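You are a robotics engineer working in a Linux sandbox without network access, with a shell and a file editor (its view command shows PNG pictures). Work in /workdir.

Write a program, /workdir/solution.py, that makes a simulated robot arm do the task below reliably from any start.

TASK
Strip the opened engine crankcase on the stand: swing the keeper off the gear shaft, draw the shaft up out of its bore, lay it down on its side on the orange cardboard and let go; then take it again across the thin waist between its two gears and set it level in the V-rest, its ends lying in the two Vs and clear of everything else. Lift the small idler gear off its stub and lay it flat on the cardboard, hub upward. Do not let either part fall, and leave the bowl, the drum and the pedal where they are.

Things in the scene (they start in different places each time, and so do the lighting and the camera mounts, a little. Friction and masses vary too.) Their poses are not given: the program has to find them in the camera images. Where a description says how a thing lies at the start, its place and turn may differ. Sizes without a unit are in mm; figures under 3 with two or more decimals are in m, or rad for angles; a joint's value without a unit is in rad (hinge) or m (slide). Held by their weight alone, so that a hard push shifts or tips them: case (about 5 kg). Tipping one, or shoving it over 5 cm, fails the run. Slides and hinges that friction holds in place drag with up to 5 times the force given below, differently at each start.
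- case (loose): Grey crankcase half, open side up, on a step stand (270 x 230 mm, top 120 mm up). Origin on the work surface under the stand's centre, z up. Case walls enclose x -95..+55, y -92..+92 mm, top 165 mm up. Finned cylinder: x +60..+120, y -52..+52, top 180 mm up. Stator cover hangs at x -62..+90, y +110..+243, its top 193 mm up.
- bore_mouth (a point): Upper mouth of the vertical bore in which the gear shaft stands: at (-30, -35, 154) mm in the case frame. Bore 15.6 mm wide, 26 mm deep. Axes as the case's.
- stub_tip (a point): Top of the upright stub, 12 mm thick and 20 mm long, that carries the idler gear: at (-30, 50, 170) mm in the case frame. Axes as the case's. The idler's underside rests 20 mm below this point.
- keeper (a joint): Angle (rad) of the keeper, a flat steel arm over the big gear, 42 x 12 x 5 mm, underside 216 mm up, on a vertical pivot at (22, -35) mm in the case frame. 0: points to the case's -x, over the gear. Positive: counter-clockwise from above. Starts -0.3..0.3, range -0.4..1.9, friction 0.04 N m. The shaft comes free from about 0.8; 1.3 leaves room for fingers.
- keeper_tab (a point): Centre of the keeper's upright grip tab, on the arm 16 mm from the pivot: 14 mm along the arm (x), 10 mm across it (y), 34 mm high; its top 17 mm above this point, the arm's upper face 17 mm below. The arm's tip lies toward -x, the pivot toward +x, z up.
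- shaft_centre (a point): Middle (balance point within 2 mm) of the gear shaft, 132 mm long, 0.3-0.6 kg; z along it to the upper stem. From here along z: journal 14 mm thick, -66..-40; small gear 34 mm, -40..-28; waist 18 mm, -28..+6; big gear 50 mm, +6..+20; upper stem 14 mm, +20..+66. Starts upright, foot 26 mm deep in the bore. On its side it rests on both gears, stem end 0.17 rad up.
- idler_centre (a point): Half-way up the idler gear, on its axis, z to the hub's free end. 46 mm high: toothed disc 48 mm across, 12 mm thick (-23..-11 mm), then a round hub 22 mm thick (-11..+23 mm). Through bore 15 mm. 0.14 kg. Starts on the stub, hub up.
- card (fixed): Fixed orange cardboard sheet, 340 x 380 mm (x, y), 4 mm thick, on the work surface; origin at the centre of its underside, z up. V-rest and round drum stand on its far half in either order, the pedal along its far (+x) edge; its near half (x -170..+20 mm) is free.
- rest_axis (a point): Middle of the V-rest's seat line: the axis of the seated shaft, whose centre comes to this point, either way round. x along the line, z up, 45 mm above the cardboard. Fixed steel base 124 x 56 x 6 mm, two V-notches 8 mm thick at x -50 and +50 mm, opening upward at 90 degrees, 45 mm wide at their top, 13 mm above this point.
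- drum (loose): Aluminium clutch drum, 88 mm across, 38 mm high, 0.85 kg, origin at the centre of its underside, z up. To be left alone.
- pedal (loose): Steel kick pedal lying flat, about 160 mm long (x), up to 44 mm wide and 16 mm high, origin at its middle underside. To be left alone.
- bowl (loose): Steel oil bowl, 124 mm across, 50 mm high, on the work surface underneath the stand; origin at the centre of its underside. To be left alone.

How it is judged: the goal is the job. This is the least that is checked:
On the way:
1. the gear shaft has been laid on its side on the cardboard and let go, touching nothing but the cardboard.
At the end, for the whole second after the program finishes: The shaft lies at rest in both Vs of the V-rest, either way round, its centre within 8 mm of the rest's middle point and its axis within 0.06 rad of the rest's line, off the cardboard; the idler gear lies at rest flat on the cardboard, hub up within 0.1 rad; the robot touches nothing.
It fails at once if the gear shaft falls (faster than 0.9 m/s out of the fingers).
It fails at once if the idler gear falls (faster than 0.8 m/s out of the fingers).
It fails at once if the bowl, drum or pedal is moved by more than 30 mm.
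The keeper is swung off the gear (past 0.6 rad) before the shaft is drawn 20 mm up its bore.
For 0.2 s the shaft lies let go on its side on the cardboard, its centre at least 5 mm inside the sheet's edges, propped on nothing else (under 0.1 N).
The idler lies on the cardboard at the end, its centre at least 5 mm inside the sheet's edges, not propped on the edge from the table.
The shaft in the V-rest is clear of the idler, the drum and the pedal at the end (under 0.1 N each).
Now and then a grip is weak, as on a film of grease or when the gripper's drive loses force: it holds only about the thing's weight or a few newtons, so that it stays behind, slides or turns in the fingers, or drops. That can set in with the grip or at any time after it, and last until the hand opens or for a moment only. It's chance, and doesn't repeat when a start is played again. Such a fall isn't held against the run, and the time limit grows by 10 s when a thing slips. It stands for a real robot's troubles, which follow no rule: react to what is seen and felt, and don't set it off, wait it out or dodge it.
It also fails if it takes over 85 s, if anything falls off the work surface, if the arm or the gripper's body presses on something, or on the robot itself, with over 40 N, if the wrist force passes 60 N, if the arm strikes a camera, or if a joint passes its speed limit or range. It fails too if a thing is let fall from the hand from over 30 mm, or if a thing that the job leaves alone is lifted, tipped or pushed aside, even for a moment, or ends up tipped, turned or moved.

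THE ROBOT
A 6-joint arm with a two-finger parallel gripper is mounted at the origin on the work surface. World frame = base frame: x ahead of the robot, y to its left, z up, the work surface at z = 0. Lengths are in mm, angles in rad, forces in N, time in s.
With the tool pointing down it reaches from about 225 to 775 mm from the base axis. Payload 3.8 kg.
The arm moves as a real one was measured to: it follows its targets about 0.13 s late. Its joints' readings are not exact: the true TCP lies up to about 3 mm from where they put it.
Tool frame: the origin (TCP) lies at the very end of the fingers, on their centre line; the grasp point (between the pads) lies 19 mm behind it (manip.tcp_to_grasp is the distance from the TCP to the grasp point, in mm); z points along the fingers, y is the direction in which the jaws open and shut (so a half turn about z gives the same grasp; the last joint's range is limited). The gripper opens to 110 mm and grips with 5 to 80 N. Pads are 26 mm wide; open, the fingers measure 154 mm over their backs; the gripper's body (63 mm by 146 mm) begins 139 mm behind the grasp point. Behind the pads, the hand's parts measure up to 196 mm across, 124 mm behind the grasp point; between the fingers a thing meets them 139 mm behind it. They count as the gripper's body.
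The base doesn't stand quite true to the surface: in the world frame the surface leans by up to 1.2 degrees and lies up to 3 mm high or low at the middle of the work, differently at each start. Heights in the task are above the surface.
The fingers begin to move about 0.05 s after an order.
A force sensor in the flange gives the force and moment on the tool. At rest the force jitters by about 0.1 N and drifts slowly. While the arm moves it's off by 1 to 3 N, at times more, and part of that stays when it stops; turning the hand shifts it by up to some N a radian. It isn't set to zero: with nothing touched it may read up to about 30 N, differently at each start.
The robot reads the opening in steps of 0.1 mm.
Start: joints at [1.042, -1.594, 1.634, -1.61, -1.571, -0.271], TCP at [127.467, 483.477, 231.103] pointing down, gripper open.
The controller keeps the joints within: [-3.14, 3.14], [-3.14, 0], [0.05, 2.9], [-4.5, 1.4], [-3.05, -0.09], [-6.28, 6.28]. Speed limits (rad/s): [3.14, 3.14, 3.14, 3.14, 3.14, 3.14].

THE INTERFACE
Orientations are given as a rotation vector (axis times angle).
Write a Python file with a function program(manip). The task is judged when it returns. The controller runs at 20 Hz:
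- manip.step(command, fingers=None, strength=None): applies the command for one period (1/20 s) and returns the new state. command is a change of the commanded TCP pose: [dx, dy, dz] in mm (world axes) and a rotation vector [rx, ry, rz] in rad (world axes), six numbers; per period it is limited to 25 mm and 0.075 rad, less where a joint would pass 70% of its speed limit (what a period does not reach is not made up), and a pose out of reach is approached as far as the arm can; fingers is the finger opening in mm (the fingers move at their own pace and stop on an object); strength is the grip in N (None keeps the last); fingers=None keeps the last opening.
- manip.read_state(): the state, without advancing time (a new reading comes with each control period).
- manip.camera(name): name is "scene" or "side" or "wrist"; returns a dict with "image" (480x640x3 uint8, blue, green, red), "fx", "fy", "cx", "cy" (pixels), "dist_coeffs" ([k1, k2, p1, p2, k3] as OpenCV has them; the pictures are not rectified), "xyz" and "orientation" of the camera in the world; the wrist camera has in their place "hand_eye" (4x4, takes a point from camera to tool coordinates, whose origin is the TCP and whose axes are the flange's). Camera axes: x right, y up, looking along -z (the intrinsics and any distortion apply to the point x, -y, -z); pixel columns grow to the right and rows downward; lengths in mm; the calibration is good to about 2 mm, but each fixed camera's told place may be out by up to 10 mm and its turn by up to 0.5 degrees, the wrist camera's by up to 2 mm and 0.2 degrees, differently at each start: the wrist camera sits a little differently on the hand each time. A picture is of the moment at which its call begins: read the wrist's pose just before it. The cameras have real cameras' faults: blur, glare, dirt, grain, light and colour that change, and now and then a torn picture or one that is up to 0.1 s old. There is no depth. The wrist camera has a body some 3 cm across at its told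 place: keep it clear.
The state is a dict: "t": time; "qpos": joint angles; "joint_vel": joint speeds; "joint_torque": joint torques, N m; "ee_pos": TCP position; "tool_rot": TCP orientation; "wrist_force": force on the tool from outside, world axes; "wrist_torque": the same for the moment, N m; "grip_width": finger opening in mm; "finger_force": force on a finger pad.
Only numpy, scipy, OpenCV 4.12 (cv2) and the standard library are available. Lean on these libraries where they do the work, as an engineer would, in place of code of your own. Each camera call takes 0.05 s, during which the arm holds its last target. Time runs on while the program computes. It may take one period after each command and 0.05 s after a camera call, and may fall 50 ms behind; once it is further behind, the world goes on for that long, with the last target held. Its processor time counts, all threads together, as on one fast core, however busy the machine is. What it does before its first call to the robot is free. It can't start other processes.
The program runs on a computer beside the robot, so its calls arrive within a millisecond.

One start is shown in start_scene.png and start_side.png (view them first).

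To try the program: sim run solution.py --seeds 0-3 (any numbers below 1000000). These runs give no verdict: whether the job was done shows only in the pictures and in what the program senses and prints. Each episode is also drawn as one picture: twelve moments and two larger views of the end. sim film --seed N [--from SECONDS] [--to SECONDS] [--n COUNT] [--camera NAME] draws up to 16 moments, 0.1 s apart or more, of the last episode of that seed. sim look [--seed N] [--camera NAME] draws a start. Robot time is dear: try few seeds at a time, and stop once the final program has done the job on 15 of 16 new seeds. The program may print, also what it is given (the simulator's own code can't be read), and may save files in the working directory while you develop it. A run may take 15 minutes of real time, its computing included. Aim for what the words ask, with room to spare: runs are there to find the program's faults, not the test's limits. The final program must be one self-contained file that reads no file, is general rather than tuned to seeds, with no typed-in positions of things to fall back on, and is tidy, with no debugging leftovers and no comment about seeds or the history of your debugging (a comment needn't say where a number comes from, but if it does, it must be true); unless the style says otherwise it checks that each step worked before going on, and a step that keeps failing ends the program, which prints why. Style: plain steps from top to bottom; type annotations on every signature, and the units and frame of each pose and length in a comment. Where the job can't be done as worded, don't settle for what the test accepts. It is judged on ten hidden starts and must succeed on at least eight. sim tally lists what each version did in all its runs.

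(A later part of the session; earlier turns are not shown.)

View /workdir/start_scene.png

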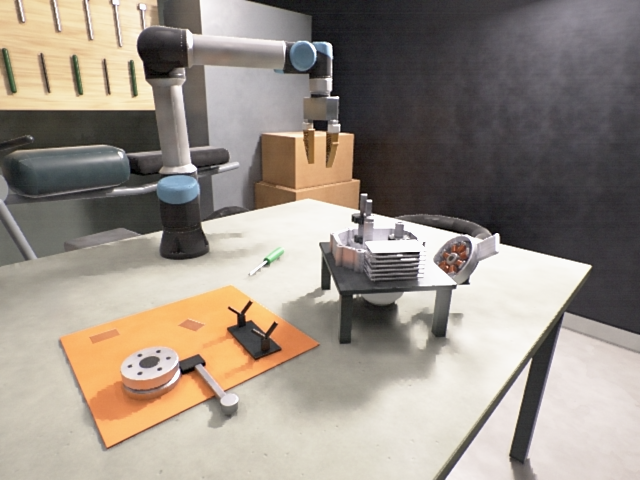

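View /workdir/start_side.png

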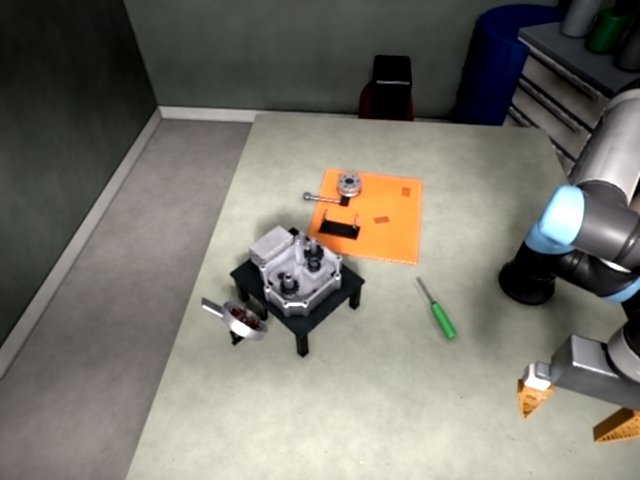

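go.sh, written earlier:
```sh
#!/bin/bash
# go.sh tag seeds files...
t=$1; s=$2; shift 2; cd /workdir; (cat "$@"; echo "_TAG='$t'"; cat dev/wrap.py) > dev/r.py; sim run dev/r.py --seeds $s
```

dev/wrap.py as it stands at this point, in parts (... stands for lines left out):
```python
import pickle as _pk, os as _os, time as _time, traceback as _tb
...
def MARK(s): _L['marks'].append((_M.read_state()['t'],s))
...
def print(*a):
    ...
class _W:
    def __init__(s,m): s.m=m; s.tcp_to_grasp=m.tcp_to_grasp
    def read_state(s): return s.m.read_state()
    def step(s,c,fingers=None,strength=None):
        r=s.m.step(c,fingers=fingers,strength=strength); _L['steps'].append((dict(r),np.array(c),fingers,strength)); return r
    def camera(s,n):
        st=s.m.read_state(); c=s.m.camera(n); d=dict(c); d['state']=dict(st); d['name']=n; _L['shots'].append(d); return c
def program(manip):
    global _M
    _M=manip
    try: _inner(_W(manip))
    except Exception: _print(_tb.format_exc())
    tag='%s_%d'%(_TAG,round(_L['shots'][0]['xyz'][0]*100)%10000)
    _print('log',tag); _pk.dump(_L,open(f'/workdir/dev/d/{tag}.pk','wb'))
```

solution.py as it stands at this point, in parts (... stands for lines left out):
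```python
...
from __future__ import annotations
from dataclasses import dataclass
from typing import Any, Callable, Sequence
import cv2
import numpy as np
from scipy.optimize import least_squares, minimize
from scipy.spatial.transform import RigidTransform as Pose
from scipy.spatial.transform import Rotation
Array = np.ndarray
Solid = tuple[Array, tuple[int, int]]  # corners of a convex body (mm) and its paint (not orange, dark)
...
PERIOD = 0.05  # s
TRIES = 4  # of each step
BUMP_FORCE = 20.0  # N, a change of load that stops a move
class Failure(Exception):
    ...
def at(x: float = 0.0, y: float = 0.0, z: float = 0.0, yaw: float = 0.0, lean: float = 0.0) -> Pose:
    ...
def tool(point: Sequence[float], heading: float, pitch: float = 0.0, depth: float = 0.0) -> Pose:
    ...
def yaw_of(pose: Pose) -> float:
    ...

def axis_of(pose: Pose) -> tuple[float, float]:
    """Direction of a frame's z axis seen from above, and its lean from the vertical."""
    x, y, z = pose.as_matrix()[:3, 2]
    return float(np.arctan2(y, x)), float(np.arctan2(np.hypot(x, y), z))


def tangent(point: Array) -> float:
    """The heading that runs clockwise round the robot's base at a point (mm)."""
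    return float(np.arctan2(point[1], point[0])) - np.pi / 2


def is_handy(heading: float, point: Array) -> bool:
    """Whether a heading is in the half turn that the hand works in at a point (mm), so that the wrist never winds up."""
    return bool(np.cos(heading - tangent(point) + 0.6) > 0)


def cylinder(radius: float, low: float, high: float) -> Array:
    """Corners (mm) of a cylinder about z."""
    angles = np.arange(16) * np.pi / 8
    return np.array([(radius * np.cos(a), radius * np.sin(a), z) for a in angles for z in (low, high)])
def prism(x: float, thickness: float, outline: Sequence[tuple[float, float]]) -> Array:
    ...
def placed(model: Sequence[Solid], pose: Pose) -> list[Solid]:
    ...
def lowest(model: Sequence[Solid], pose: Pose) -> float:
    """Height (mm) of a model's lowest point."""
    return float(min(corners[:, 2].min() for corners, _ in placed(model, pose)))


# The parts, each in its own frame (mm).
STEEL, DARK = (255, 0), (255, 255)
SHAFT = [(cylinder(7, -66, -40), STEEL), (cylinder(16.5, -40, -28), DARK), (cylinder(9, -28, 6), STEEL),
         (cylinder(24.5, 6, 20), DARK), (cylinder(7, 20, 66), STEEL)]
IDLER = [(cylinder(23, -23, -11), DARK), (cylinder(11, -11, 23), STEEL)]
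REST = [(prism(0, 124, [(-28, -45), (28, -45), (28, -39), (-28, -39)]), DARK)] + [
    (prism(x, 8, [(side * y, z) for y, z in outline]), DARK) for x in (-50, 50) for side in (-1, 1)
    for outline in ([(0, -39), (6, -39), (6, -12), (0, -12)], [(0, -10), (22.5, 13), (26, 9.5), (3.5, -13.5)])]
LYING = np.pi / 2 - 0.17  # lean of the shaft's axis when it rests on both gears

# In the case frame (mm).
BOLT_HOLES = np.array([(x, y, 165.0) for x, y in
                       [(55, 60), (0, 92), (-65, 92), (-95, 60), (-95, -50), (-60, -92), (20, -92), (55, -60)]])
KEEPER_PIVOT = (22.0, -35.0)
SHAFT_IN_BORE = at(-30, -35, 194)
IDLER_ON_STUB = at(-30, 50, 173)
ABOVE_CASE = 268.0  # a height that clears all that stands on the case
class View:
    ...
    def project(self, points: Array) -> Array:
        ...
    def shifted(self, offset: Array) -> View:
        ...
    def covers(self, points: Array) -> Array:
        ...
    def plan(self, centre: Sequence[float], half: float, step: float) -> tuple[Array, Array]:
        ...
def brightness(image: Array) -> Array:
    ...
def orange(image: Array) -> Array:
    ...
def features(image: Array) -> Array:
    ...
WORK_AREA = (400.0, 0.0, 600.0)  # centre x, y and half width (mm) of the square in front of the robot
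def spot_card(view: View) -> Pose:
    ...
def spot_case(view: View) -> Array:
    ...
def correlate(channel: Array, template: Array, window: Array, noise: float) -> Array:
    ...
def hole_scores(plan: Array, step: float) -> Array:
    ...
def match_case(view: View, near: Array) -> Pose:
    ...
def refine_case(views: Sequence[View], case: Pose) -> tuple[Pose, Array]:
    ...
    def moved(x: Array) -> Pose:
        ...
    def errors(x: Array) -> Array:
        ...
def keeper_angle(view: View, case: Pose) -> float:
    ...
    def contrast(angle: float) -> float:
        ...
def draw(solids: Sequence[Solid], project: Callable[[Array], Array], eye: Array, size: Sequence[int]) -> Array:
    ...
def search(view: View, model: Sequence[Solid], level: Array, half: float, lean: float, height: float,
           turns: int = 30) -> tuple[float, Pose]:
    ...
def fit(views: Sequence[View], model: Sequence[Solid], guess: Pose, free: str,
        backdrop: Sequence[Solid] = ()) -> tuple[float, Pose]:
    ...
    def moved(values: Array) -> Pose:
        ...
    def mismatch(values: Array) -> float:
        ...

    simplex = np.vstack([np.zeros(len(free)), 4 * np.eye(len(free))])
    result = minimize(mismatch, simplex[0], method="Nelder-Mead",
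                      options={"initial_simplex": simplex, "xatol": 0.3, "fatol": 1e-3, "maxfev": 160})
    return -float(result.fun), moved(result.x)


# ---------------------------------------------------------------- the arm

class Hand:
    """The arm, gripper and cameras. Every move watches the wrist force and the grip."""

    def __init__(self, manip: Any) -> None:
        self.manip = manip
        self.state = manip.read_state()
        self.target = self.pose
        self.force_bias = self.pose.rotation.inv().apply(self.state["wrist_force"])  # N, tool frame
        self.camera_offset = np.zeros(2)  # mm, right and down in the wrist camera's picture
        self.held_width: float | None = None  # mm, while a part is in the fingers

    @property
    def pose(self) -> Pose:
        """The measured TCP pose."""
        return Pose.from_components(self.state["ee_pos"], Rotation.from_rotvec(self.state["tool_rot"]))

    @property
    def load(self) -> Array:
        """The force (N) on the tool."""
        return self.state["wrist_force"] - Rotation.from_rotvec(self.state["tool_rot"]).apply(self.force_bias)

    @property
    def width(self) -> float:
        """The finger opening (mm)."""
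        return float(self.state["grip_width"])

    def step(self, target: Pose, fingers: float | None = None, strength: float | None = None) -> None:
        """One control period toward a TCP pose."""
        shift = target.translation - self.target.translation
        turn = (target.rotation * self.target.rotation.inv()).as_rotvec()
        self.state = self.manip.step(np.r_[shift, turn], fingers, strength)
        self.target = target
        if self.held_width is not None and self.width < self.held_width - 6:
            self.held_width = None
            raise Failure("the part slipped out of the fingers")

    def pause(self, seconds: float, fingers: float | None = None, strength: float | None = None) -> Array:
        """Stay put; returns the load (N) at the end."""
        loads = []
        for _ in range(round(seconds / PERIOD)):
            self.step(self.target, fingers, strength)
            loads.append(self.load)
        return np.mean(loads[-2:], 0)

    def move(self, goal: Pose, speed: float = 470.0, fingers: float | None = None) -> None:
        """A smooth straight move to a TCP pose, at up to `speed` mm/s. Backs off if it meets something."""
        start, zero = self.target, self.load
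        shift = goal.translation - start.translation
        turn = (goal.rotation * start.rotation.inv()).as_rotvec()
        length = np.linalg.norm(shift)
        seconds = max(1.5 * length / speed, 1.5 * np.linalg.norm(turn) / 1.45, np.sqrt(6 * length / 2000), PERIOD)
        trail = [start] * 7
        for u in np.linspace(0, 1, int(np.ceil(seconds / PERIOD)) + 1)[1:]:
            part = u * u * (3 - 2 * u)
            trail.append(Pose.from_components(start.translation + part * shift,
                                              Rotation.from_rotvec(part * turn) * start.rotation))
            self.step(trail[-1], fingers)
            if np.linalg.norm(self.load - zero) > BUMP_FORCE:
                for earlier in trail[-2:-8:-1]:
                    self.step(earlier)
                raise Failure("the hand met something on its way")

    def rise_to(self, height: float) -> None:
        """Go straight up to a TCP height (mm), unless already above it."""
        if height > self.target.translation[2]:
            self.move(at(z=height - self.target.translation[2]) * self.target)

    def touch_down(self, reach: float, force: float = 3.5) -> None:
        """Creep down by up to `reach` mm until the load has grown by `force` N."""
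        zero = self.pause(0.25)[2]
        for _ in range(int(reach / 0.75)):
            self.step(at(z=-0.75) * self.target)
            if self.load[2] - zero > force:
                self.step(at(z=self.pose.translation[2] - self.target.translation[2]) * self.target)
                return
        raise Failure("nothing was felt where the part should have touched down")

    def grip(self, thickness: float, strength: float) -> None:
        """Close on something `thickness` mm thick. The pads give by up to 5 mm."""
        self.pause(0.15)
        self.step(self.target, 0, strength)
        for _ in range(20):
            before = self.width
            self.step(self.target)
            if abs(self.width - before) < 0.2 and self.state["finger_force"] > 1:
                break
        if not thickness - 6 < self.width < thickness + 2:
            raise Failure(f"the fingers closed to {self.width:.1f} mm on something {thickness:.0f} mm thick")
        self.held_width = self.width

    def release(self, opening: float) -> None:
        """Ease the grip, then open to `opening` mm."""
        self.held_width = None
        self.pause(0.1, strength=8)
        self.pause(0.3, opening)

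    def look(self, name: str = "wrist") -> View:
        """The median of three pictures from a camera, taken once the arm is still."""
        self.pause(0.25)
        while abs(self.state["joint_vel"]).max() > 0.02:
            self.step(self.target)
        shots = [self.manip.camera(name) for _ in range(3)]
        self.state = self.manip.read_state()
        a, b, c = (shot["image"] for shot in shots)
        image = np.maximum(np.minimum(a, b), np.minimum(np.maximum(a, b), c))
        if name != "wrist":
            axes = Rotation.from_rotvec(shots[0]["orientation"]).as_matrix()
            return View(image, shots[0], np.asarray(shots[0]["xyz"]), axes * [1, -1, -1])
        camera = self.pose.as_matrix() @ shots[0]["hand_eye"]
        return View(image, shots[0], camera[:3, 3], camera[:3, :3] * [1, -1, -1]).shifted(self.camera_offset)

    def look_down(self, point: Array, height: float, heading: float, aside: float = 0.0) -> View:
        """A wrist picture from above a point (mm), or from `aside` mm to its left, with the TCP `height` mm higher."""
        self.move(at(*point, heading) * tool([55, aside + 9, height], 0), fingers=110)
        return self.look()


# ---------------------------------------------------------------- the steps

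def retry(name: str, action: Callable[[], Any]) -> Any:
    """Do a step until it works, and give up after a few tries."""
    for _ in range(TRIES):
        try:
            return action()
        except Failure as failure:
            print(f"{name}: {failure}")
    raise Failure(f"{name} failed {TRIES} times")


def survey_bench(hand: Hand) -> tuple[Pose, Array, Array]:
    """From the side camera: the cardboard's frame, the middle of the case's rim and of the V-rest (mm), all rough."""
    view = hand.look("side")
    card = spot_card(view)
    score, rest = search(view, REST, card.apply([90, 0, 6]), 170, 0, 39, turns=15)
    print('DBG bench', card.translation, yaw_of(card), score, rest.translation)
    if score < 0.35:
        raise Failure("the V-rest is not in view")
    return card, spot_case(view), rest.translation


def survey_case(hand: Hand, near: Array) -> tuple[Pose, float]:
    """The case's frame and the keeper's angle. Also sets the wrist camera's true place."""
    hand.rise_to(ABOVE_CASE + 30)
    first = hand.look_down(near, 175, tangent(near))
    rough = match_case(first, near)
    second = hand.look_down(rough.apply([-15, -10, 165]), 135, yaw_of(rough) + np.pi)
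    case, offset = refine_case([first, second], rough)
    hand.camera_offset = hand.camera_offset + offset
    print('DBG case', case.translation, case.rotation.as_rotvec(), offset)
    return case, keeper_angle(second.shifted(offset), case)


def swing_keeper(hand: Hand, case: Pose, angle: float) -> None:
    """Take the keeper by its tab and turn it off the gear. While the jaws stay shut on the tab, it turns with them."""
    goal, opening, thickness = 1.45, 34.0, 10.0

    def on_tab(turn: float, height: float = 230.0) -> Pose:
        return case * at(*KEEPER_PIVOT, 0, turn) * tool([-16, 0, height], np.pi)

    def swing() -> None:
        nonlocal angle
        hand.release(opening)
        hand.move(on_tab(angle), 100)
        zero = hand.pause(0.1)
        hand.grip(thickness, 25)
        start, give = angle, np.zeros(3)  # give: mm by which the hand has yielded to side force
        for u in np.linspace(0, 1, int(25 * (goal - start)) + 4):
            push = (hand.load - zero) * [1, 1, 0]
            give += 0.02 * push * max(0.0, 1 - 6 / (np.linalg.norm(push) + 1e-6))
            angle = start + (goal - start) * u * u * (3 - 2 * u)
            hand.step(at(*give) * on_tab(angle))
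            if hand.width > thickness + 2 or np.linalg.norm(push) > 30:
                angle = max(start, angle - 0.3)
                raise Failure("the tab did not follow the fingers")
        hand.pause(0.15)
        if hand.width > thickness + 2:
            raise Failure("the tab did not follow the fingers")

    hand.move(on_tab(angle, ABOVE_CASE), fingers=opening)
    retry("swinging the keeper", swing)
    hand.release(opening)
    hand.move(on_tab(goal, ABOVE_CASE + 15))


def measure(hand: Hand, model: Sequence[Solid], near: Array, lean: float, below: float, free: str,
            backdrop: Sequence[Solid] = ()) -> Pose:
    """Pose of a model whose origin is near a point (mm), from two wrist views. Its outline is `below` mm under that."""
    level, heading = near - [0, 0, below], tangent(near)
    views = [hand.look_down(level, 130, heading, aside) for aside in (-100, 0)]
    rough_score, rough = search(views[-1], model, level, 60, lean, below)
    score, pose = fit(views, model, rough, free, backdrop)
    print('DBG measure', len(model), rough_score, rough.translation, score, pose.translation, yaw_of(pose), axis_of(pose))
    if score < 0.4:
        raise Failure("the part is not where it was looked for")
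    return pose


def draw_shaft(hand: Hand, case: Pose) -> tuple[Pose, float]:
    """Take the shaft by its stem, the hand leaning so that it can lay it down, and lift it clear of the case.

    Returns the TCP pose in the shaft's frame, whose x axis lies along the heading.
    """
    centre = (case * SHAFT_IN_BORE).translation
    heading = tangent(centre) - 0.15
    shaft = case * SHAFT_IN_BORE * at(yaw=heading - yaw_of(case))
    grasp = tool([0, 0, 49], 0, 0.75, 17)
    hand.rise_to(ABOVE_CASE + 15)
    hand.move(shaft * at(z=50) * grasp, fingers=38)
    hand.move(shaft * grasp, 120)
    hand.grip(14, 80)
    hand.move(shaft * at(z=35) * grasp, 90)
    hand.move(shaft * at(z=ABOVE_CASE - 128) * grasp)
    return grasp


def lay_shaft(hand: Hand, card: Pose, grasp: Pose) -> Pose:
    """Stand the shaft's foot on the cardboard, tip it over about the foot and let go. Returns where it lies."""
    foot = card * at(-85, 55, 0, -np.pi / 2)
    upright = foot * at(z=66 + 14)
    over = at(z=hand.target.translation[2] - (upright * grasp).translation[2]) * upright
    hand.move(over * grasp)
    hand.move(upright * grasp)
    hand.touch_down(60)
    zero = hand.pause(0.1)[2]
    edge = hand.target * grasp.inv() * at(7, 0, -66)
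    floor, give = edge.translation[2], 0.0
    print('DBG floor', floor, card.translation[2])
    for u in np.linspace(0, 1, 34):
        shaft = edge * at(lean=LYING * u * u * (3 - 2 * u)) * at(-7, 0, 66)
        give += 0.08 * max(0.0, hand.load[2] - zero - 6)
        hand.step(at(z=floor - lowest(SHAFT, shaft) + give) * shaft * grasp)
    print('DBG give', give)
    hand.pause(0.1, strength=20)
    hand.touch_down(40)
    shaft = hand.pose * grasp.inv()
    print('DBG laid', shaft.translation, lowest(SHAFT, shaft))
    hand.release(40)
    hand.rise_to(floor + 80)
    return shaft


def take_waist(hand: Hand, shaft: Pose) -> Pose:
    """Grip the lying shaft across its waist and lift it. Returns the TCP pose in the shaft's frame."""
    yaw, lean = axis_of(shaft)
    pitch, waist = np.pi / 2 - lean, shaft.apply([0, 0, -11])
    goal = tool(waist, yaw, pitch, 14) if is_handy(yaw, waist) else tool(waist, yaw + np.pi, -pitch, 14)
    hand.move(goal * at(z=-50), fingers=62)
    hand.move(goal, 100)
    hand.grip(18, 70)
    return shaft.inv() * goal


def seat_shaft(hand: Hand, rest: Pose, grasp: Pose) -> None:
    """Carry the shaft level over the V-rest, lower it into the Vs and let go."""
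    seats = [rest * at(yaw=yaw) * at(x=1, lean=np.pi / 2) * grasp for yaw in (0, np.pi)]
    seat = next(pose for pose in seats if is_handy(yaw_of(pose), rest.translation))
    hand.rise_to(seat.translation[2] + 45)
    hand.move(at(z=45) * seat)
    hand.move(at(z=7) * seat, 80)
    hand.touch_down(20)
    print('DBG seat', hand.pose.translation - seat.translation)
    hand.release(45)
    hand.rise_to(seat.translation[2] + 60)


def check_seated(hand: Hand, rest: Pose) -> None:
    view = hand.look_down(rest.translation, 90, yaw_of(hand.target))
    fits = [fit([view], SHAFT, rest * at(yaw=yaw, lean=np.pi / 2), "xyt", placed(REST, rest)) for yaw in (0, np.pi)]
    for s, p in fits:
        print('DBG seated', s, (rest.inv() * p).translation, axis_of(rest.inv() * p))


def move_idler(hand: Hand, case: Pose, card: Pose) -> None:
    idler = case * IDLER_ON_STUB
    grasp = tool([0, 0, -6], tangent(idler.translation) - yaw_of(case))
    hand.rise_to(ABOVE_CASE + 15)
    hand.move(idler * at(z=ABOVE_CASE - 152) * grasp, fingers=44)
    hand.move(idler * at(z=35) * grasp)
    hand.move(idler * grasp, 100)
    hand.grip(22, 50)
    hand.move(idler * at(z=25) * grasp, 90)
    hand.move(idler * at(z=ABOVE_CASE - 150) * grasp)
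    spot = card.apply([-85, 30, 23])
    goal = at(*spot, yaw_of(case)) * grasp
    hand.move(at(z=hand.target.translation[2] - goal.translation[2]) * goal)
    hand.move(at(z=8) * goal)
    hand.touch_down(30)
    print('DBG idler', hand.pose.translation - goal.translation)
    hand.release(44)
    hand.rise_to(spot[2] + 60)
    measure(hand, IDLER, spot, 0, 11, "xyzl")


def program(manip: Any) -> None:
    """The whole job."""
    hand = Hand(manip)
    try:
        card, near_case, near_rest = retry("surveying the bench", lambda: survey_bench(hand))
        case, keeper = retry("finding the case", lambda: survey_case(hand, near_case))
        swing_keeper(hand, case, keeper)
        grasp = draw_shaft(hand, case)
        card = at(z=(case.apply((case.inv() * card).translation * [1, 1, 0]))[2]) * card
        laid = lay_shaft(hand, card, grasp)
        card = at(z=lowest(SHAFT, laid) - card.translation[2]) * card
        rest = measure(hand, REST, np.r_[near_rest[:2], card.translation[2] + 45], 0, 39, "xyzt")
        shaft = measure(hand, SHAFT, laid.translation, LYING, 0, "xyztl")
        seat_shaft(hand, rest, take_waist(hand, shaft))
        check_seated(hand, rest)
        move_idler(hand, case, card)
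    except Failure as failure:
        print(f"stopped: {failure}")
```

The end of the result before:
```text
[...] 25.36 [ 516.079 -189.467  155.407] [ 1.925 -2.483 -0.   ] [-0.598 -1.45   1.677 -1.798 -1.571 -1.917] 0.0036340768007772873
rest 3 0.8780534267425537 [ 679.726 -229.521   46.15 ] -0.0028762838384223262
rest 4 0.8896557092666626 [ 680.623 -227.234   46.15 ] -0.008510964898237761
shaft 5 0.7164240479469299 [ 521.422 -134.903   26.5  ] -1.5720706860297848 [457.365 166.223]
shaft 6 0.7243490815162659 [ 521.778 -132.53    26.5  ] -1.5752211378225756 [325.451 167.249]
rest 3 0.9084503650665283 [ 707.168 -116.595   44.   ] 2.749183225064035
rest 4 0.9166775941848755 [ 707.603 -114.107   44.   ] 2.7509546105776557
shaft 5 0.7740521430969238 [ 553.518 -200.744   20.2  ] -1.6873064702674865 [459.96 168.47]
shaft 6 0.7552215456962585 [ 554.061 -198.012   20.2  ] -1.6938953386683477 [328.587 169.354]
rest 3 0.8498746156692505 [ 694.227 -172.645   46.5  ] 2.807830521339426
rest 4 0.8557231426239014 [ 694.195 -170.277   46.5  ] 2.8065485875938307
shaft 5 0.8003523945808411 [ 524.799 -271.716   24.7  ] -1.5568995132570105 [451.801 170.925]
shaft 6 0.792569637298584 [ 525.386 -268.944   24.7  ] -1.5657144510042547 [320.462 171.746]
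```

```bash
cd /workdir; python3 - <<'E'
s=open('solution.py').read()
head=s[:s.index('# ---------------------------------------------------------------- the arm')]
head=head.replace('''LYING = np.pi / 2 - 0.17  # lean of the shaft's axis when it rests on both gears
''','''SHAFT_LYING = np.pi / 2 - 0.17  # lean of the shaft's axis when it rests on both gears
IDLER_LYING = np.pi / 2 + 0.37  # lean of the idler's axis when it rests on its teeth and the end of its hub
''')
head=head.replace('''def tangent(''','''def distance(a: Array, b: Array) -> float:
    """Distance (mm) between two points seen from above."""
    return float(np.linalg.norm((a - b)[:2]))


def tangent(''')
head=head.replace('''def is_handy(heading: float, point: Array) -> bool:
    """Whether a heading is in the half turn that the hand works in at a point (mm), so that the wrist never winds up."""
    return bool(np.cos(heading - tangent(point) + 0.6) > 0)
''','''def handy(pose: Pose) -> Pose:
    """A TCP pose, or the same grasp half a turn round: whichever keeps the wrist from winding up."""
    return pose if np.cos(yaw_of(pose) - tangent(pose.translation) + 0.6) > 0 else pose * at(yaw=np.pi)


def raised(pose: Pose, height: float) -> Pose:
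    """The pose moved straight up or down to a height (mm)."""
    return at(z=height - pose.translation[2]) * pose
''')
tail='''# ---------------------------------------------------------------- the arm

class Hand:
    """The arm, gripper and cameras. Every move watches the wrist force and the grip."""

    def __init__(self, manip: Any) -> None:
        self.manip = manip
        self.state = manip.read_state()
        self.target = self.pose
        self.force_bias = self.pose.rotation.inv().apply(self.state["wrist_force"])  # N, tool frame
        self.camera_offset = np.zeros(2)  # mm, right and down in the wrist camera's picture
        self.held_width: float | None = None  # mm, while a part is in the fingers
        self.part_at = self.target.translation  # mm, where the fingers last held a part

    @property
    def pose(self) -> Pose:
        """The measured TCP pose."""
        return Pose.from_components(self.state["ee_pos"], Rotation.from_rotvec(self.state["tool_rot"]))

    @property
    def load(self) -> Array:
        """The force (N) on the tool."""
        return self.state["wrist_force"] - Rotation.from_rotvec(self.state["tool_rot"]).apply(self.force_bias)

    @property
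    def width(self) -> float:
        """The finger opening (mm)."""
        return float(self.state["grip_width"])

    def step(self, target: Pose, fingers: float | None = None, strength: float | None = None) -> None:
        """One control period toward a TCP pose."""
        shift = target.translation - self.target.translation
        turn = (target.rotation * self.target.rotation.inv()).as_rotvec()
        self.state = self.manip.step(np.r_[shift, turn], fingers, strength)
        self.target = target
        if self.held_width is not None:
            self.part_at = np.array(self.state["ee_pos"])
            if self.width < self.held_width - 6:
                self.held_width = None
                raise Failure("the part slipped out of the fingers")

    def pause(self, seconds: float, fingers: float | None = None, strength: float | None = None) -> Array:
        """Stay put; returns the load (N) at the end."""
        loads = []
        for _ in range(round(seconds / PERIOD)):
            self.step(self.target, fingers, strength)
            loads.append(self.load)
        return np.mean(loads[-2:], 0)

    def come_to_rest(self) -> None:
        """Wait until the arm is still. If it is far from its target, which it could not reach, start again from there."""
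        for count in range(30):
            self.step(self.target)
            if count >= 4 and abs(self.state["joint_vel"]).max() < 0.02:
                break
        if np.linalg.norm(self.pose.translation - self.target.translation) > 5:
            self.target = self.pose

    def move(self, goal: Pose, speed: float = 470.0, fingers: float | None = None) -> None:
        """A smooth straight move to a TCP pose, at up to `speed` mm/s. Backs off if it meets something."""
        start, zero = self.target, self.load
        shift = goal.translation - start.translation
        turn = (goal.rotation * start.rotation.inv()).as_rotvec()
        length = np.linalg.norm(shift)
        seconds = max(1.5 * length / speed, 1.5 * np.linalg.norm(turn) / 1.45, np.sqrt(6 * length / 2000), PERIOD)
        trail = [start] * 6
        for u in np.linspace(0, 1, int(np.ceil(seconds / PERIOD)) + 1)[1:]:
            part = u * u * (3 - 2 * u)
            trail.append(Pose.from_components(start.translation + part * shift,
                                              Rotation.from_rotvec(part * turn) * start.rotation))
            self.step(trail[-1], fingers)
            if np.linalg.norm(self.load - zero) > BUMP_FORCE:
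                for earlier in trail[-2:-7:-1]:
                    self.step(earlier)
                raise Failure("the hand met something on its way")

    def rise_to(self, height: float) -> None:
        """Go straight up to a TCP height (mm), unless already above it."""
        if height > self.target.translation[2] + 1:
            self.move(raised(self.target, height))

    def touch_down(self, expected: float, beyond: float = 20.0, force: float = 3.5) -> None:
        """Creep down until the load has grown by `force` N, most slowly near the `expected` TCP height (mm)."""
        zero = self.pause(0.25)[2]
        while (gap := self.target.translation[2] - expected) > -beyond:
            self.step(at(z=-1.6 if gap > 6 else -0.75) * self.target)
            if self.load[2] - zero > force:
                self.step(raised(self.target, self.pose.translation[2]))
                if self.pause(0.15)[2] - zero > force / 2:
                    return
        raise Failure("nothing was felt where the part should have touched down")

    def grip(self, thickness: float, strength: float) -> None:
        """Close on something `thickness` mm thick. The pads give by up to 5 mm."""
        self.pause(0.15)
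        self.part_at = self.target.translation
        self.step(self.target, 0, strength)
        for _ in range(16):
            before = self.width
            self.step(self.target)
            if abs(self.width - before) < 0.2 and self.state["finger_force"] > strength / 2:
                break
        else:
            raise Failure("the grip is weak")
        if not thickness - 7 < self.width < thickness + 2:
            raise Failure(f"the fingers closed to {self.width:.1f} mm on something {thickness:.0f} mm thick")
        self.held_width = self.width

    def release(self, opening: float) -> None:
        """Ease the grip, then open to `opening` mm."""
        self.held_width = None
        self.pause(0.1, strength=8)
        self.pause(0.3, opening)

    def empty(self) -> None:
        """After a mishap: set down whatever is still held, and open."""
        self.come_to_rest()
        if self.held_width is not None:
            self.touch_down(0.0)
        self.release(min(self.width + 25, 110))

    def look(self, name: str = "wrist") -> View:
        """The median of three pictures from a camera, taken once the arm is still."""
        self.come_to_rest()
        shots = [self.manip.camera(name) for _ in range(3)]
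        self.state = self.manip.read_state()
        a, b, c = (shot["image"] for shot in shots)
        image = np.maximum(np.minimum(a, b), np.minimum(np.maximum(a, b), c))
        if name != "wrist":
            axes = Rotation.from_rotvec(shots[0]["orientation"]).as_matrix()
            return View(image, shots[0], np.asarray(shots[0]["xyz"]), axes * [1, -1, -1])
        camera = self.pose.as_matrix() @ shots[0]["hand_eye"]
        return View(image, shots[0], camera[:3, 3], camera[:3, :3] * [1, -1, -1]).shifted(self.camera_offset)


# ---------------------------------------------------------------- the job

class Job:
    """What is known of the bench, and the steps. Each step raises Failure unless it worked, and can be run again."""

    card: Pose  # of the cardboard's top face
    case: Pose
    rest: Pose
    keeper: float  # rad
    shaft: Pose | None  # None while its place is unknown
    idler: Pose | None

    def __init__(self, hand: Hand) -> None:
        self.hand = hand
        self.backdrop: list[Solid] = []  # the V-rest, once measured

    # ---- getting about

    def safe_height(self, start: Array, end: Array) -> float:
        """The height (mm) that clears everything near the straight way between two points."""
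        way = np.linspace(start, end, 20)
        over_case = min(distance(point, self.case.translation) for point in way) < 235
        return self.case.translation[2] + ABOVE_CASE if over_case else self.card.translation[2] + 65

    def travel(self, goal: Pose, hang: float = 0.0, fingers: float | None = None) -> None:
        """Up, across and down to a TCP pose, with something hanging `hang` mm below the TCP."""
        height = self.safe_height(self.hand.target.translation, goal.translation) + hang
        self.hand.rise_to(height)
        self.hand.move(raised(goal, max(height, goal.translation[2])), fingers=fingers)
        self.hand.move(goal, 470 if goal.translation[2] < height - 80 else 150)

    def look_down(self, point: Array, height: float, heading: float, aside: float = 0.0) -> View:
        """A wrist picture from over a point (mm), or `aside` mm to its left, with the TCP `height` mm or more above it."""
        goal = at(*point, heading) * tool([55, 9 + aside, height], 0)
        clear = self.safe_height(goal.translation, goal.translation) + 10
        self.travel(raised(goal, max(clear, goal.translation[2])), fingers=110)
        return self.hand.look()

    def look_twice(self, point: Array) -> list[View]:
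        """Two wrist pictures of a point (mm), the second from straight above it."""
        return [self.look_down(point, 130, tangent(point), aside) for aside in (-100, 0)]

    def on_card(self, point: Array) -> bool:
        """Whether a point (mm) is well inside the free half of the cardboard."""
        x, y, _ = self.card.inv().apply(point)
        return bool(-140 < x < -10 and abs(y) < 150)

    def set_card_height(self, height: float) -> None:
        """Take a felt height (mm) for the cardboard's."""
        self.card = raised(self.card, height)

    # ---- finding things

    def survey_bench(self) -> None:
        """Rough places of the cardboard, the V-rest and the case, from the side camera."""
        view = self.hand.look("side")
        self.card = spot_card(view)
        self.case = at(*spot_case(view)[:2])
        score, self.rest = search(view, REST, self.card.apply([90, 0, 6]), 170, 0, 39, turns=15)
        if score < 0.35:
            raise Failure("the V-rest is not in view")

    def survey_case(self) -> None:
        """The case's pose, the keeper's angle and the wrist camera's true place, from two wrist pictures."""
        near = self.case.apply([0, 0, 165])
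        first = self.look_down(near, 175, tangent(near))
        rough = match_case(first, near)
        second = self.look_down(rough.apply([-15, -10, 165]), 135, yaw_of(rough) + np.pi)
        self.case, offset = refine_case([first, second], rough)
        self.hand.camera_offset = self.hand.camera_offset + offset
        self.keeper = keeper_angle(second.shifted(offset), self.case)
        self.shaft, self.idler = self.case * SHAFT_IN_BORE, self.case * IDLER_ON_STUB
        x, y, _ = self.case.inv().apply(self.card.translation)
        self.set_card_height(self.case.apply([x, y, 4])[2])
        print('DBG case', self.case.translation, self.case.rotation.as_rotvec(), offset, self.keeper)

    def survey_rest(self) -> None:
        """The V-rest's pose, from two wrist pictures."""
        base = raised(self.rest, self.card.translation[2] + 6).translation
        views = self.look_twice(base)
        score, rest = fit(views, REST, search(views[-1], REST, base, 60, 0, 39, turns=15)[1], "xyzt")
        print('DBG rest', score, rest.translation, yaw_of(rest))
        if score < 0.6:
            raise Failure("the V-rest is not where the side camera put it")
        self.rest, self.backdrop = rest, placed(REST, rest)

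    def measure(self, model: Sequence[Solid], near: Array, leans: Sequence[float]) -> Pose:
        """Pose of a part near a point (mm) that rests with about one of the leans, from two wrist pictures."""
        views = self.look_twice(near)
        fits = [fit(views, model, search(views[-1], model, near, 45, lean, 0)[1], "xyztl", self.backdrop)
                for lean in leans]
        score, pose = max(fits, key=lambda result: result[0])
        print('DBG measure', [round(f[0], 2) for f in fits], pose.translation, axis_of(pose))
        if score < 0.25:
            raise Failure("the part is not where it was looked for")
        return pose

    def hunt(self, model: Sequence[Solid], home: Pose, leans: Sequence[float]) -> Pose:
        """Pose of a part that has left the fingers. `home` is where it started."""
        lost = self.hand.part_at
        best = (0.0, home)
        for shift in (0, -130, 130):
            point = at(*lost[:2], self.card.translation[2] + 20, tangent(lost)).apply([shift, 0, 0])
            view = self.look_down(point, 280, tangent(point))
            for height in (0, 150):
                for lean in leans[:2]:
                    found = search(view, model, point + [0, 0, height], 200, lean, 0)
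                    print('DBG hunt', shift, height, lean, found[0], found[1].translation)
                    best = max(best, found, key=lambda result: result[0])
        return self.measure(model, best[1].translation, leans)

    # ---- the keeper

    def on_tab(self, angle: float, height: float = 230.0) -> Pose:
        """TCP pose for the keeper's tab at a keeper angle, the fingertips `height` mm up in the case frame."""
        return self.case * at(*KEEPER_PIVOT, 0, angle) * tool([-16, 0, height], np.pi)

    def swing_keeper(self) -> None:
        """Turn the keeper off the gear by its tab. As long as the jaws stay shut on the tab, it has turned with them."""
        hand, start, goal, opening, thickness = self.hand, self.keeper, 1.45, 34.0, 10.0
        if distance(hand.target.translation, self.on_tab(start).translation) > 10:
            self.travel(self.on_tab(start, ABOVE_CASE), fingers=opening)
        hand.move(self.on_tab(start), 100, opening)
        zero = hand.pause(0.1)
        hand.grip(thickness, 25)
        hand.held_width, give = None, np.zeros(3)  # give: mm by which the hand has yielded to side force
        for u in np.r_[np.linspace(0, 1, int(25 * (goal - start)) + 4), 1, 1, 1]:
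            push = (hand.load - zero) * [1, 1, 0]
            give += 0.02 * push * (1 - 6 / max(np.linalg.norm(push), 6))
            angle = start + (goal - start) * u * u * (3 - 2 * u)
            hand.step(at(*give) * self.on_tab(angle))
            if not thickness - 5 < hand.width < thickness + 2 or np.linalg.norm(push) > 30:
                self.keeper = max(start, angle - 0.35)
                raise Failure("the tab did not follow the fingers")
        self.keeper = goal
        hand.release(opening)
        hand.move(self.on_tab(goal, ABOVE_CASE + 15))

    # ---- the shaft

    def pull_off(self, model: Sequence[Solid], part: Pose, thickness: float, strength: float, trial: float) -> None:
        """Grip a part in its seat, and see that it follows the hand over the first `trial` mm up its axis."""
        hand = self.hand
        seated = hand.target
        before = fit([hand.look()], model, part, "z")[1]
        hand.grip(thickness, strength)
        hand.move(part * at(z=trial) * part.inv() * seated, 90)
        after = fit([hand.look()], model, at(z=trial / 2) * before, "z")[1]
        risen = after.translation[2] - before.translation[2]
        print('DBG risen', risen, trial, before.translation[2] - part.translation[2], hand.state["finger_force"])
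        if risen < trial - 6 or hand.state["finger_force"] < strength / 2:
            hand.touch_down(seated.translation[2])
            hand.held_width = None
            raise Failure("the part slid in the fingers")

    def draw_shaft(self) -> Pose:
        """Draw the shaft by its stem, the hand leaning so that it can lay it down. Returns the TCP pose in its frame."""
        shaft = self.case * SHAFT_IN_BORE
        shaft = shaft * at(yaw=tangent(shaft.translation) - 0.15 - yaw_of(shaft))
        grasp = tool([0, 0, 49], 0, 0.75, 17)
        self.travel(shaft * at(z=50) * grasp, fingers=38)
        self.hand.move(shaft * grasp, 120)
        self.pull_off(SHAFT, shaft, 14, 80, 16)
        self.shaft = None
        self.hand.move(shaft * at(z=ABOVE_CASE - 128) * grasp)
        return grasp

    def tip_over(self, grasp: Pose) -> Array:
        """Stand the shaft's foot on the cardboard and tip it over about the foot. Returns its centre (mm)."""
        hand = self.hand
        upright = self.card * at(-85, 55, 66, -np.pi / 2) * grasp
        self.travel(at(z=30) * upright, hang=100)
        hand.touch_down(upright.translation[2])
        zero = hand.pause(0.05)[2]
        edge = hand.target * grasp.inv() * at(7, 0, -66)  # the point of the foot that it tips about
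        floor, give = edge.translation[2], 0.0  # give: mm by which the hand has yielded upward
        for u in np.linspace(0, 1, 34):
            shaft = edge * at(lean=SHAFT_LYING * u * u * (3 - 2 * u)) * at(-7, 0, 66)
            give += 0.08 * max(0.0, hand.load[2] - zero - 6)
            hand.step(at(z=floor - lowest(SHAFT, shaft) + give) * shaft * grasp)
        hand.pause(0.1, strength=20)
        hand.touch_down(hand.target.translation[2], beyond=50)
        print('DBG floor', floor, self.card.translation[2], give)
        return (hand.pose * grasp.inv()).translation

    def take_waist(self, shaft: Pose) -> Pose:
        """Grip the lying shaft across its waist. Returns the TCP pose in the shaft's frame."""
        yaw, lean = axis_of(shaft)
        lean = SHAFT_LYING if abs(lean - SHAFT_LYING) < 0.1 else lean
        shaft = at(*shaft.translation, yaw, lean)
        grasp = shaft.inv() * handy(tool(shaft.apply([0, 0, -11]), yaw, np.pi / 2 - lean, 14))
        view = self.look_down(shaft.translation, 90, yaw_of(shaft * grasp))
        s, shaft2 = fit([view], SHAFT, shaft, "xyt", self.backdrop)
        print('DBG waist', s, shaft2.translation - shaft.translation); shaft = shaft2
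        self.travel(shaft * grasp * at(z=-45), fingers=60)
        self.hand.move(shaft * grasp, 100)
        self.shaft = None
        self.hand.grip(18, 70)
        return grasp

    def find_shaft(self) -> Pose:
        """Where the shaft is, looked for if need be."""
        if self.shaft is None:
            self.shaft = self.hunt(SHAFT, self.case * SHAFT_IN_BORE, [SHAFT_LYING])
        return self.shaft

    def lay_shaft(self) -> None:
        """Bring the shaft onto its side on the cardboard and let go."""
        shaft = self.find_shaft()
        if axis_of(shaft)[1] < 0.3:
            centre = self.tip_over(self.draw_shaft())
        else:
            grasp = self.take_waist(shaft)
            goals = [self.card * at(-85, 0, 23, yaw, SHAFT_LYING) * grasp for yaw in (-np.pi / 2, np.pi / 2)]
            self.set_down(goals, hang=25)
            centre = (self.hand.pose * grasp.inv()).translation
        self.hand.release(40)
        self.shaft = self.measure(SHAFT, centre, [SHAFT_LYING])
        if not self.on_card(self.shaft.translation) or abs(axis_of(self.shaft)[1] - SHAFT_LYING) > 0.2:
            raise Failure("the shaft does not lie clear on the cardboard")
        self.set_card_height(self.shaft.translation[2] - 22)

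    def set_down(self, goals: Sequence[Pose], hang: float) -> None:
        """Carry the part to whichever of the TCP poses suits the wrist best, and lower it until it is supported."""
        hand = self.hand
        goal = max(goals, key=lambda pose: np.cos(yaw_of(pose) - tangent(pose.translation) + 0.6))
        self.travel(at(z=28) * goal, hang)
        hand.touch_down(goal.translation[2])
        print('DBG down', hand.pose.translation - goal.translation)
        if hand.pose.translation[2] > goal.translation[2] + 6:  # it has shifted in the fingers: let it shift back
            hand.pause(0.1, strength=10)
            hand.touch_down(hand.target.translation[2], beyond=40, force=7)

    def seat_shaft(self) -> None:
        """Take the shaft by its waist, set it level in the V-rest, and see that it lies in both Vs."""
        grasp = self.take_waist(self.find_shaft())
        self.set_down([self.rest * at(yaw=yaw) * at(x=1, lean=np.pi / 2) * grasp for yaw in (0, np.pi)], hang=25)
        released = self.hand.target
        self.hand.release(45)
        seat = self.rest * at(yaw=np.pi * round(axis_of(self.rest.inv() * released * grasp.inv())[0] / np.pi))
        view = self.look_down(seat.translation, 90, yaw_of(released))
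        seat = fit([view], REST + placed(SHAFT, at(lean=np.pi / 2)), seat, "xy")[1]
        score, shaft = fit([view], SHAFT, seat * at(lean=np.pi / 2), "xyt", placed(REST, seat))
        bare = fit([view], REST, seat, "x")[0]
        along, across, _ = (seat.inv() * shaft).translation
        skew = axis_of(seat.inv() * shaft)[0]
        print('DBG seated', score, bare, along, across, skew)
        if score < bare or not -5 < along < 6 or abs(across) > 3 or abs(skew) > 0.045:
            raise Failure("the shaft does not lie in both Vs")

    # ---- the idler

    def move_idler(self) -> None:
        """Bring the idler flat onto the cardboard, hub up. One that has toppled is turned back, a stage each time."""
        hand, home = self.hand, self.case * IDLER_ON_STUB
        leans = [0, IDLER_LYING, np.pi]
        if self.idler is None:
            self.idler = self.hunt(IDLER, home, leans)
        idler, (yaw, lean) = self.idler, axis_of(self.idler)
        if lean < 0.5:
            idler = idler * at(yaw=tangent(idler.translation) - yaw_of(idler))
            grasp, thickness, new_lean = tool([0, 0, -5], 0), 22, 0.0
        else:
            yaw = tangent(idler.translation) if lean > 2.7 else yaw
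            new_lean = IDLER_LYING if lean > 2.7 else max(lean - 1.35, 0)
            idler, thickness = at(*idler.translation, yaw, lean), 48
            grasp = idler.inv() * handy(tool(idler.apply([0, 0, -17]), yaw, (new_lean - lean) / 2 - 0.1, 9))
        self.travel(at(z=45) * idler * grasp, fingers=thickness + 22)
        hand.move(idler * grasp, 100)
        if distance(idler.translation, home.translation) < 5:
            self.pull_off(IDLER, idler, thickness, 50, 14)
            self.idler = None
        else:
            self.idler = None
            hand.grip(thickness, 50)
        spot = self.card.apply([-85, 30, -lowest(IDLER, at(lean=new_lean))])
        self.set_down([at(*spot, tangent(spot) + turn, new_lean) * grasp for turn in (0, np.pi)], hang=20)
        hand.release(thickness + 22)
        self.idler = self.measure(IDLER, spot, leans)
        height = self.idler.translation[2] - self.card.translation[2]
        if axis_of(self.idler)[1] > 0.3 or abs(height - 23) > 12 or not self.on_card(self.idler.translation):
            raise Failure("the idler does not yet lie flat on the cardboard")


def program(manip: Any) -> None:
    """The whole job. A step that fails is tried again, and one that keeps failing ends the program."""
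    job = Job(Hand(manip))
    steps = [("surveying the bench", job.survey_bench),
             ("finding the case", job.survey_case),
             ("swinging the keeper", job.swing_keeper),
             ("laying the shaft on the cardboard", job.lay_shaft),
             ("finding the V-rest", job.survey_rest),
             ("seating the shaft", job.seat_shaft),
             ("moving the idler", job.move_idler)]
    for name, step in steps:
        for attempt in range(TRIES):
            try:
                if attempt:
                    job.hand.empty()
                step()
                break
            except Failure as failure:
                print(f"{name}: {failure}")
        else:
            print(f"Stopped: {name} failed {TRIES} times.")
            return
    print("Done: the shaft is in the V-rest and the idler on the cardboard.")
'''
open('solution.py','w').write(head+tail)
w=open('dev/wrap.py').read()
w=w.replace('''    def step(s,c,fingers=None,strength=None):
''','''    def step(s,c,fingers=None,strength=None):
        t=s.m.read_state()['t']
        if fingers==0:
            s.n=getattr(s,'n',0)+1; s.t0=t
        if fingers is not None: s.f=fingers
        for (k,d,kind) in _FAULT:
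            if getattr(s,'n',0)==k and s.f==0:
                if kind=='drop' and d<=t-s.t0<d+0.3:
                    if not hasattr(s,'w%d'%k): setattr(s,'w%d'%k,s.m.read_state()['grip_width']); _print('%.1f INJECT drop'%t,s.m.read_state()['ee_pos'])
                    fingers=getattr(s,'w%d'%k)+(6 if t-s.t0<d+0.22 else -100); fingers=max(fingers,0)
                elif kind=='drop' and d+0.3<=t-s.t0<d+0.5: fingers=0
                if kind=='weak' and t-s.t0>=d: strength=5
''').replace("    global _M\n    _M=manip\n","    global _M,_FAULT\n    _M=manip\n    _FAULT=globals().get('_FAULTS',[])\n")
open('dev/wrap.py','w').write(w)
E
dev/go.sh d 4-7 solution.py
```

```text
seed 4: stopped at 68.68 s: the program stopped with an error, or used up its computing time (68.68 s, 7.38 s of it while the program computed)
  peaks (forces smoothed over 0.04 s; joint_speed as a share of its limit): {'wrist_N': 7.74, 'joint_speed': 0.47}
  printed:
    Traceback (most recent call last):
      File "/workdir/dev/r.py", line 822, in program
        _print('log',tag); _pk.dump(_L,open(f'/workdir/dev/d/{tag}.pk','wb'))
                           ~~~~~~~~^^^^^^^^^^^^^^^^^^^^^^^^^^^^^^^^^^^^^^^^^^
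    OSError: [Errno 27] File too large
    6.3 DBG case [636.596 167.471   0.143] [-0.004  0.006 -0.404] [-0.955  0.43 ] 0.0800000000000004
    14.0 DBG risen 15.0 16 0.0 79.98643276747316
    23.5 DBG floor 7.489518033886668 5.8854707343998784 0.0
    26.9 DBG measure [0.74] [ 465.315 -228.643   28.394] (-1.650503243561851, 1.4312939278729515)
    29.1 DBG rest 0.8380095362663269 [ 621.535 -332.658   49.385] 3.0341397579579765
    30.2 DBG waist 0.7459806203842163 [-0.223  1.313  0.   ]
    32.1 seating the shaft: the fingers closed to 10.8 mm on something 18 mm thick
    34.9 DBG hunt 0 0 1.4007963267948966 0.7672202587127686 [ 466.808 -226.887   26.394]
    35.2 DBG hunt 0 150 1.4007963267948966 0.5148597359657288 [ 559.808 -280.887  176.394]
    36.6 DBG hunt -130 0 1.4007963267948966 0.7894060611724854 [ 462.096 -229.23    26.394]
    37.0 DBG hunt -130 150 1.4007963267948966 0.538091242313385 [ 483.096 -190.23   176.394]
    38.7 DBG hunt 130 0 1.4007963267948966 0.6620081663131714 [ 468.52  -227.545   26.394]
    39.0 DBG hunt 130 150 1.4007963267948966 0.44754558801651 [ 456.52  -236.545  176.394]
    41.5 DBG measure [0.75] [ 465.884 -228.809   27.576] (-1.6567237374597623, 1.4197562358916291)
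    42.4 DBG waist 0.7468835115432739 [-0.337  1.533  0.   ]
    44.3 seating the shaft: the fingers closed to 10.8 mm on something 18 mm thick
    47.1 DBG hunt 0 0 1.4007963267948966 0.7674692869186401 [ 467.294 -226.836   26.394]
    47.4 DBG hunt 0 150 1.4007963267948966 0.5169699192047119 [ 560.294 -280.836  176.394]
    48.8 DBG hunt -130 0 1.4007963267948966 0.7862862348556519 [ 462.525 -229.151   26.394]
    49.1 DBG hunt -130 150 1.4007963267948966 0.5395275354385376 [ 483.525 -190.151  176.394]
    50.8 DBG hunt 130 0 1.4007963267948966 0.6621761322021484 [ 469.064 -227.52    26.394]
    51.1 DBG hunt 130 150 1.4007963267948966 0.44775962829589844 [ 457.064 -236.52   176.394]
    53.7 DBG measure [0.75] [ 466.224 -228.836   27.52 ] (-1.6610767760325496, 1.4229863998561847)
    54.5 DBG waist 0.7472889423370361 [-0.036  1.453  0.   ]
    56.5 seating the shaft: the fingers closed to 10.8 mm on something 18 mm thick
    59.3 DBG hunt 0 0 1.4007963267948966 0.7715927958488464 [ 468.024 -226.951   26.394]
    59.6 DBG hunt 0 150 1.4007963267948966 0.5192756056785583 [ 561.024 -280.951  176.394]
    61.0 DBG hunt -130 0 1.4007963267948966 0.7825394868850708 [ 463.207 -229.245   26.394]
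    61.3 DBG hunt -130 150 1.4007963267948966 0.5383369326591492 [ 484.207 -190.245  176.394]
    63.0 DBG hunt 130 0 1.4007963267948966 0.6596976518630981 [ 469.84  -227.658   26.394]
    63.3 DBG hunt 130 150 1.4007963267948966 0.4474788308143616 [ 457.84  -236.658  176.394]
    65.9 DBG measure [0.75] [ 466.805 -228.765   28.13 ] (-1.6679265258050378, 1.4232564943324102)
    66.7 DBG waist 0.746070384979248 [0.211 1.506 0.   ]
    68.7 seating the shaft: the fingers closed to 10.8 mm on something 18 mm thick
    68.7 Stopped: seating the shaft failed 4 times.
    log d_3121
seed 5: stopped at 68.62 s: the force at the wrist passed 60 N (68.62 s, 6.52 s of it while the program computed)
  peaks (forces smoothed over 0.04 s; joint_speed as a share of its limit): {'wrist_N': 60.92, 'joint_speed': 0.68}
  printed:
    6.2 DBG case [627.122 195.307   1.853] [ 0.011 -0.001 -0.407] [-0.711  2.251] -0.09999999999999976
    14.2 DBG risen 15.25 16 -0.5 79.94973426684737
    21.0 DBG floor 0.7590267556704049 2.1354062827879083 0.002630438091983578
    24.3 DBG measure [0.75] [ 534.507 -180.495   20.117] (-1.6870549740312217, 1.4702573006069544)
    26.6 DBG rest 0.8590458631515503 [707.781 -85.434  44.051] -0.3361389826049523
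    27.9 DBG waist 0.7498769760131836 [0.074 1.812 0.   ]
    34.2 DBG down [0.123 0.564 0.231]
    36.1 DBG seated 0.8286148905754089 0.738664448261261 -0.043353146523713804 -0.25915133249594646 0.004810608496227716
    41.8 DBG risen 9.75 14 3.25 49.98832256431399
    46.1 DBG down [ 0.398 -0.186  1.879]
    49.9 DBG measure [0.71, 0.75, 0.75] [ 545.487 -130.238   -5.859] (0.8265812952629318, 2.630711587482082)
    49.9 moving the idler: the idler does not yet lie flat on the cardboard
    53.4 moving the idler: the hand met something on its way
    56.9 DBG hunt 0 0 0 0.776107907295227 [ 545.585 -137.094   18.117]
    57.2 DBG hunt 0 0 1.9407963267948967 0.7909992337226868 [ 713.585 -197.094   18.117]
    57.5 DBG hunt 0 150 0 0.5559887886047363 [635.585 -95.094 168.117]
    57.9 DBG hunt 0 150 1.9407963267948967 0.6970376372337341 [ 554.585 -146.094  168.117]
    59.3 DBG hunt -130 0 0 0.7780531048774719 [ 542.703 -134.383   18.117]
    59.6 DBG hunt -130 0 1.9407963267948967 0.7541681528091431 [ 680.703 -194.383   18.117]
    59.9 DBG hunt -130 150 0 0.5752732753753662 [641.703 -56.383 168.117]
    60.2 DBG hunt -130 150 1.9407963267948967 0.689117968082428 [ 563.703 -101.383  168.117]
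    61.9 DBG hunt 130 0 0 0.698623776435852 [ 545.468 -139.805   18.117]
    62.2 DBG hunt 130 0 1.9407963267948967 0.6919984817504883 [ 554.468 -133.805   18.117]
    62.6 DBG hunt 130 150 0 0.45038503408432007 [ 539.468 -172.805  168.117]
    62.9 DBG hunt 130 150 1.9407963267948967 0.6717879772186279 [ 548.468 -184.805  168.117]
    66.1 DBG measure [0.56, 0.77, 0.72] [ 718.176 -195.672   -1.162] (0.00476115567250331, 2.1554624896472765)
seed 6: ran (67.82 s, 2.82 s of it while the program computed)
  peaks (forces smoothed over 0.04 s; joint_speed as a share of its limit): {'wrist_N': 48.12, 'joint_speed': 0.51}
  printed:
    5.9 DBG case [651.871 127.097   2.863] [0.01  0.011 0.006] [-1.105  0.029] -0.1399999999999998
    13.7 DBG risen 15.75 16 -3.0 79.978395877406
    20.2 DBG floor 7.403899747062297 3.5588922944071726 0.0
    23.5 DBG measure [0.76] [ 541.035 -259.562   26.407] (-1.6010910632705142, 1.4071087403332394)
    25.9 DBG rest 0.8300443887710571 [ 689.231 -137.508   48.344] -2.9349694028337465
    27.2 DBG waist 0.7602163553237915 [0.005 2.462 0.   ]
    33.1 DBG down [-0.21   0.849 -0.989]
    35.0 DBG seated 0.7553603649139404 0.6302220225334167 0.07660766702906585 -0.3740187898902718 -0.005608556261272337
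    40.0 DBG risen 5.0 14 8.0 49.992185127533766
    41.2 moving the idler: the part slid in the fingers
    45.1 DBG risen 14.0 14 1.25 49.99639446118181
    49.3 DBG down [ 0.239 -0.145  3.313]
    53.1 DBG measure [0.68, 0.71, 0.7] [ 536.991 -217.284   -1.397] (-2.751630305988976, 2.908127296971589)
    53.1 moving the idler: the idler does not yet lie flat on the cardboard
    59.4 DBG down [ 0.175 -0.17   1.03 ]
    63.2 DBG measure [0.69, 0.69, 0.69] [ 534.727 -227.66    -2.27 ] (-1.9868100604939547, 2.5762909342535103)
    63.2 moving the idler: the idler does not yet lie flat on the cardboard
    66.5 moving the idler: the hand met something on its way
    66.5 Stopped: moving the idler failed 4 times.
    log d_1701
seed 7: stopped at 67.34 s: the program stopped with an error, or used up its computing time (67.34 s, 7.84 s of it while the program computed)
  peaks (forces smoothed over 0.04 s; joint_speed as a share of its limit): {'wrist_N': 7.99, 'joint_speed': 0.47}
  printed:
    Traceback (most recent call last):
      File "/workdir/dev/r.py", line 822, in program
        _print('log',tag); _pk.dump(_L,open(f'/workdir/dev/d/{tag}.pk','wb'))
                           ~~~~~~~~^^^^^^^^^^^^^^^^^^^^^^^^^^^^^^^^^^^^^^^^^^
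    OSError: [Errno 27] File too large
    6.2 DBG case [578.737 325.121   6.252] [ 0.022 -0.004 -0.436] [-0.703 -0.471] -0.29999999999999993
    14.6 DBG risen 15.25 16 -1.75 79.98654657974839
    21.7 DBG floor 2.828405280003352 0.5551201537463823 0.0
    25.1 DBG measure [0.77] [ 489.115 -180.384   23.892] (-1.5400273932517206, 1.427177219463343)
    27.2 DBG rest 0.882498562335968 [ 659.495 -258.447   44.464] 3.0283817967253497
    28.4 DBG waist 0.757140040397644 [0.425 1.056 0.   ]
    30.4 seating the shaft: the fingers closed to 10.8 mm on something 18 mm thick
    33.1 DBG hunt 0 0 1.4007963267948966 0.7312209606170654 [ 490.286 -178.859   21.892]
    33.5 DBG hunt 0 150 1.4007963267948966 0.5176730751991272 [ 496.286 -154.859  171.892]
    34.9 DBG hunt -130 0 1.4007963267948966 0.7196037769317627 [ 488.144 -179.126   21.892]
    35.2 DBG hunt -130 150 1.4007963267948966 0.5674080848693848 [ 506.144 -119.126  171.892]
    36.9 DBG hunt 130 0 1.4007963267948966 0.6291251182556152 [ 492.428 -178.591   21.892]
    37.2 DBG hunt 130 150 1.4007963267948966 0.4759089946746826 [ 576.428 -271.591  171.892]
    39.8 DBG measure [0.77] [ 490.043 -180.082   23.94 ] (-1.5421726780072238, 1.4379196302463924)
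    40.8 DBG waist 0.7581808567047119 [0.034 0.878 0.   ]
    42.7 seating the shaft: the fingers closed to 10.8 mm on something 18 mm thick
    45.5 DBG hunt 0 0 1.4007963267948966 0.7224386930465698 [ 490.885 -178.733   21.892]
    45.8 DBG hunt 0 150 1.4007963267948966 0.5208338499069214 [ 496.885 -154.733  171.892]
    47.2 DBG hunt -130 0 1.4007963267948966 0.7136920094490051 [ 488.669 -181.975   21.892]
    47.6 DBG hunt -130 150 1.4007963267948966 0.5671907663345337 [ 506.669 -118.975  171.892]
    49.2 DBG hunt 130 0 1.4007963267948966 0.6253752708435059 [ 493.102 -178.492   21.892]
    49.5 DBG hunt 130 150 1.4007963267948966 0.4745418429374695 [ 577.102 -271.492  171.892]
    52.2 DBG measure [0.77] [ 490.693 -180.378   23.304] (-1.5482811339622047, 1.4220425581759013)
    53.1 DBG waist 0.7571728825569153 [0.212 1.192 0.   ]
    55.0 seating the shaft: the fingers closed to 10.8 mm on something 18 mm thick
    57.8 DBG hunt 0 0 1.4007963267948966 0.7187625169754028 [ 491.702 -178.715   21.892]
    58.1 DBG hunt 0 150 1.4007963267948966 0.521801769733429 [ 497.702 -154.715  171.892]
    59.5 DBG hunt -130 0 1.4007963267948966 0.7178562879562378 [ 489.418 -181.933   21.892]
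    59.9 DBG hunt -130 150 1.4007963267948966 0.5689860582351685 [ 507.418 -118.933  171.892]
    61.5 DBG hunt 130 0 1.4007963267948966 0.6173690557479858 [ 493.987 -178.497   21.892]
    61.9 DBG hunt 130 150 1.4007963267948966 0.4648008346557617 [ 577.987 -271.497  171.892]
    64.5 DBG measure [0.77] [ 491.603 -180.201   23.054] (-1.5522222184967218, 1.4277097123367464)
    65.4 DBG waist 0.756103515625 [-0.14   1.159  0.   ]
    67.3 seating the shaft: the fingers closed to 10.8 mm on something 18 mm thick
    67.3 Stopped: seating the shaft failed 4 times.
    log d_7495
seed 4 drawn, picture: /workdir/pics/film_15_4.png
seed 5 drawn, picture: /workdir/pics/film_15_5.png
seed 6 drawn, picture: /workdir/pics/film_15_6.png
seed 7 drawn, picture: /workdir/pics/film_15_7.png
4 run
```

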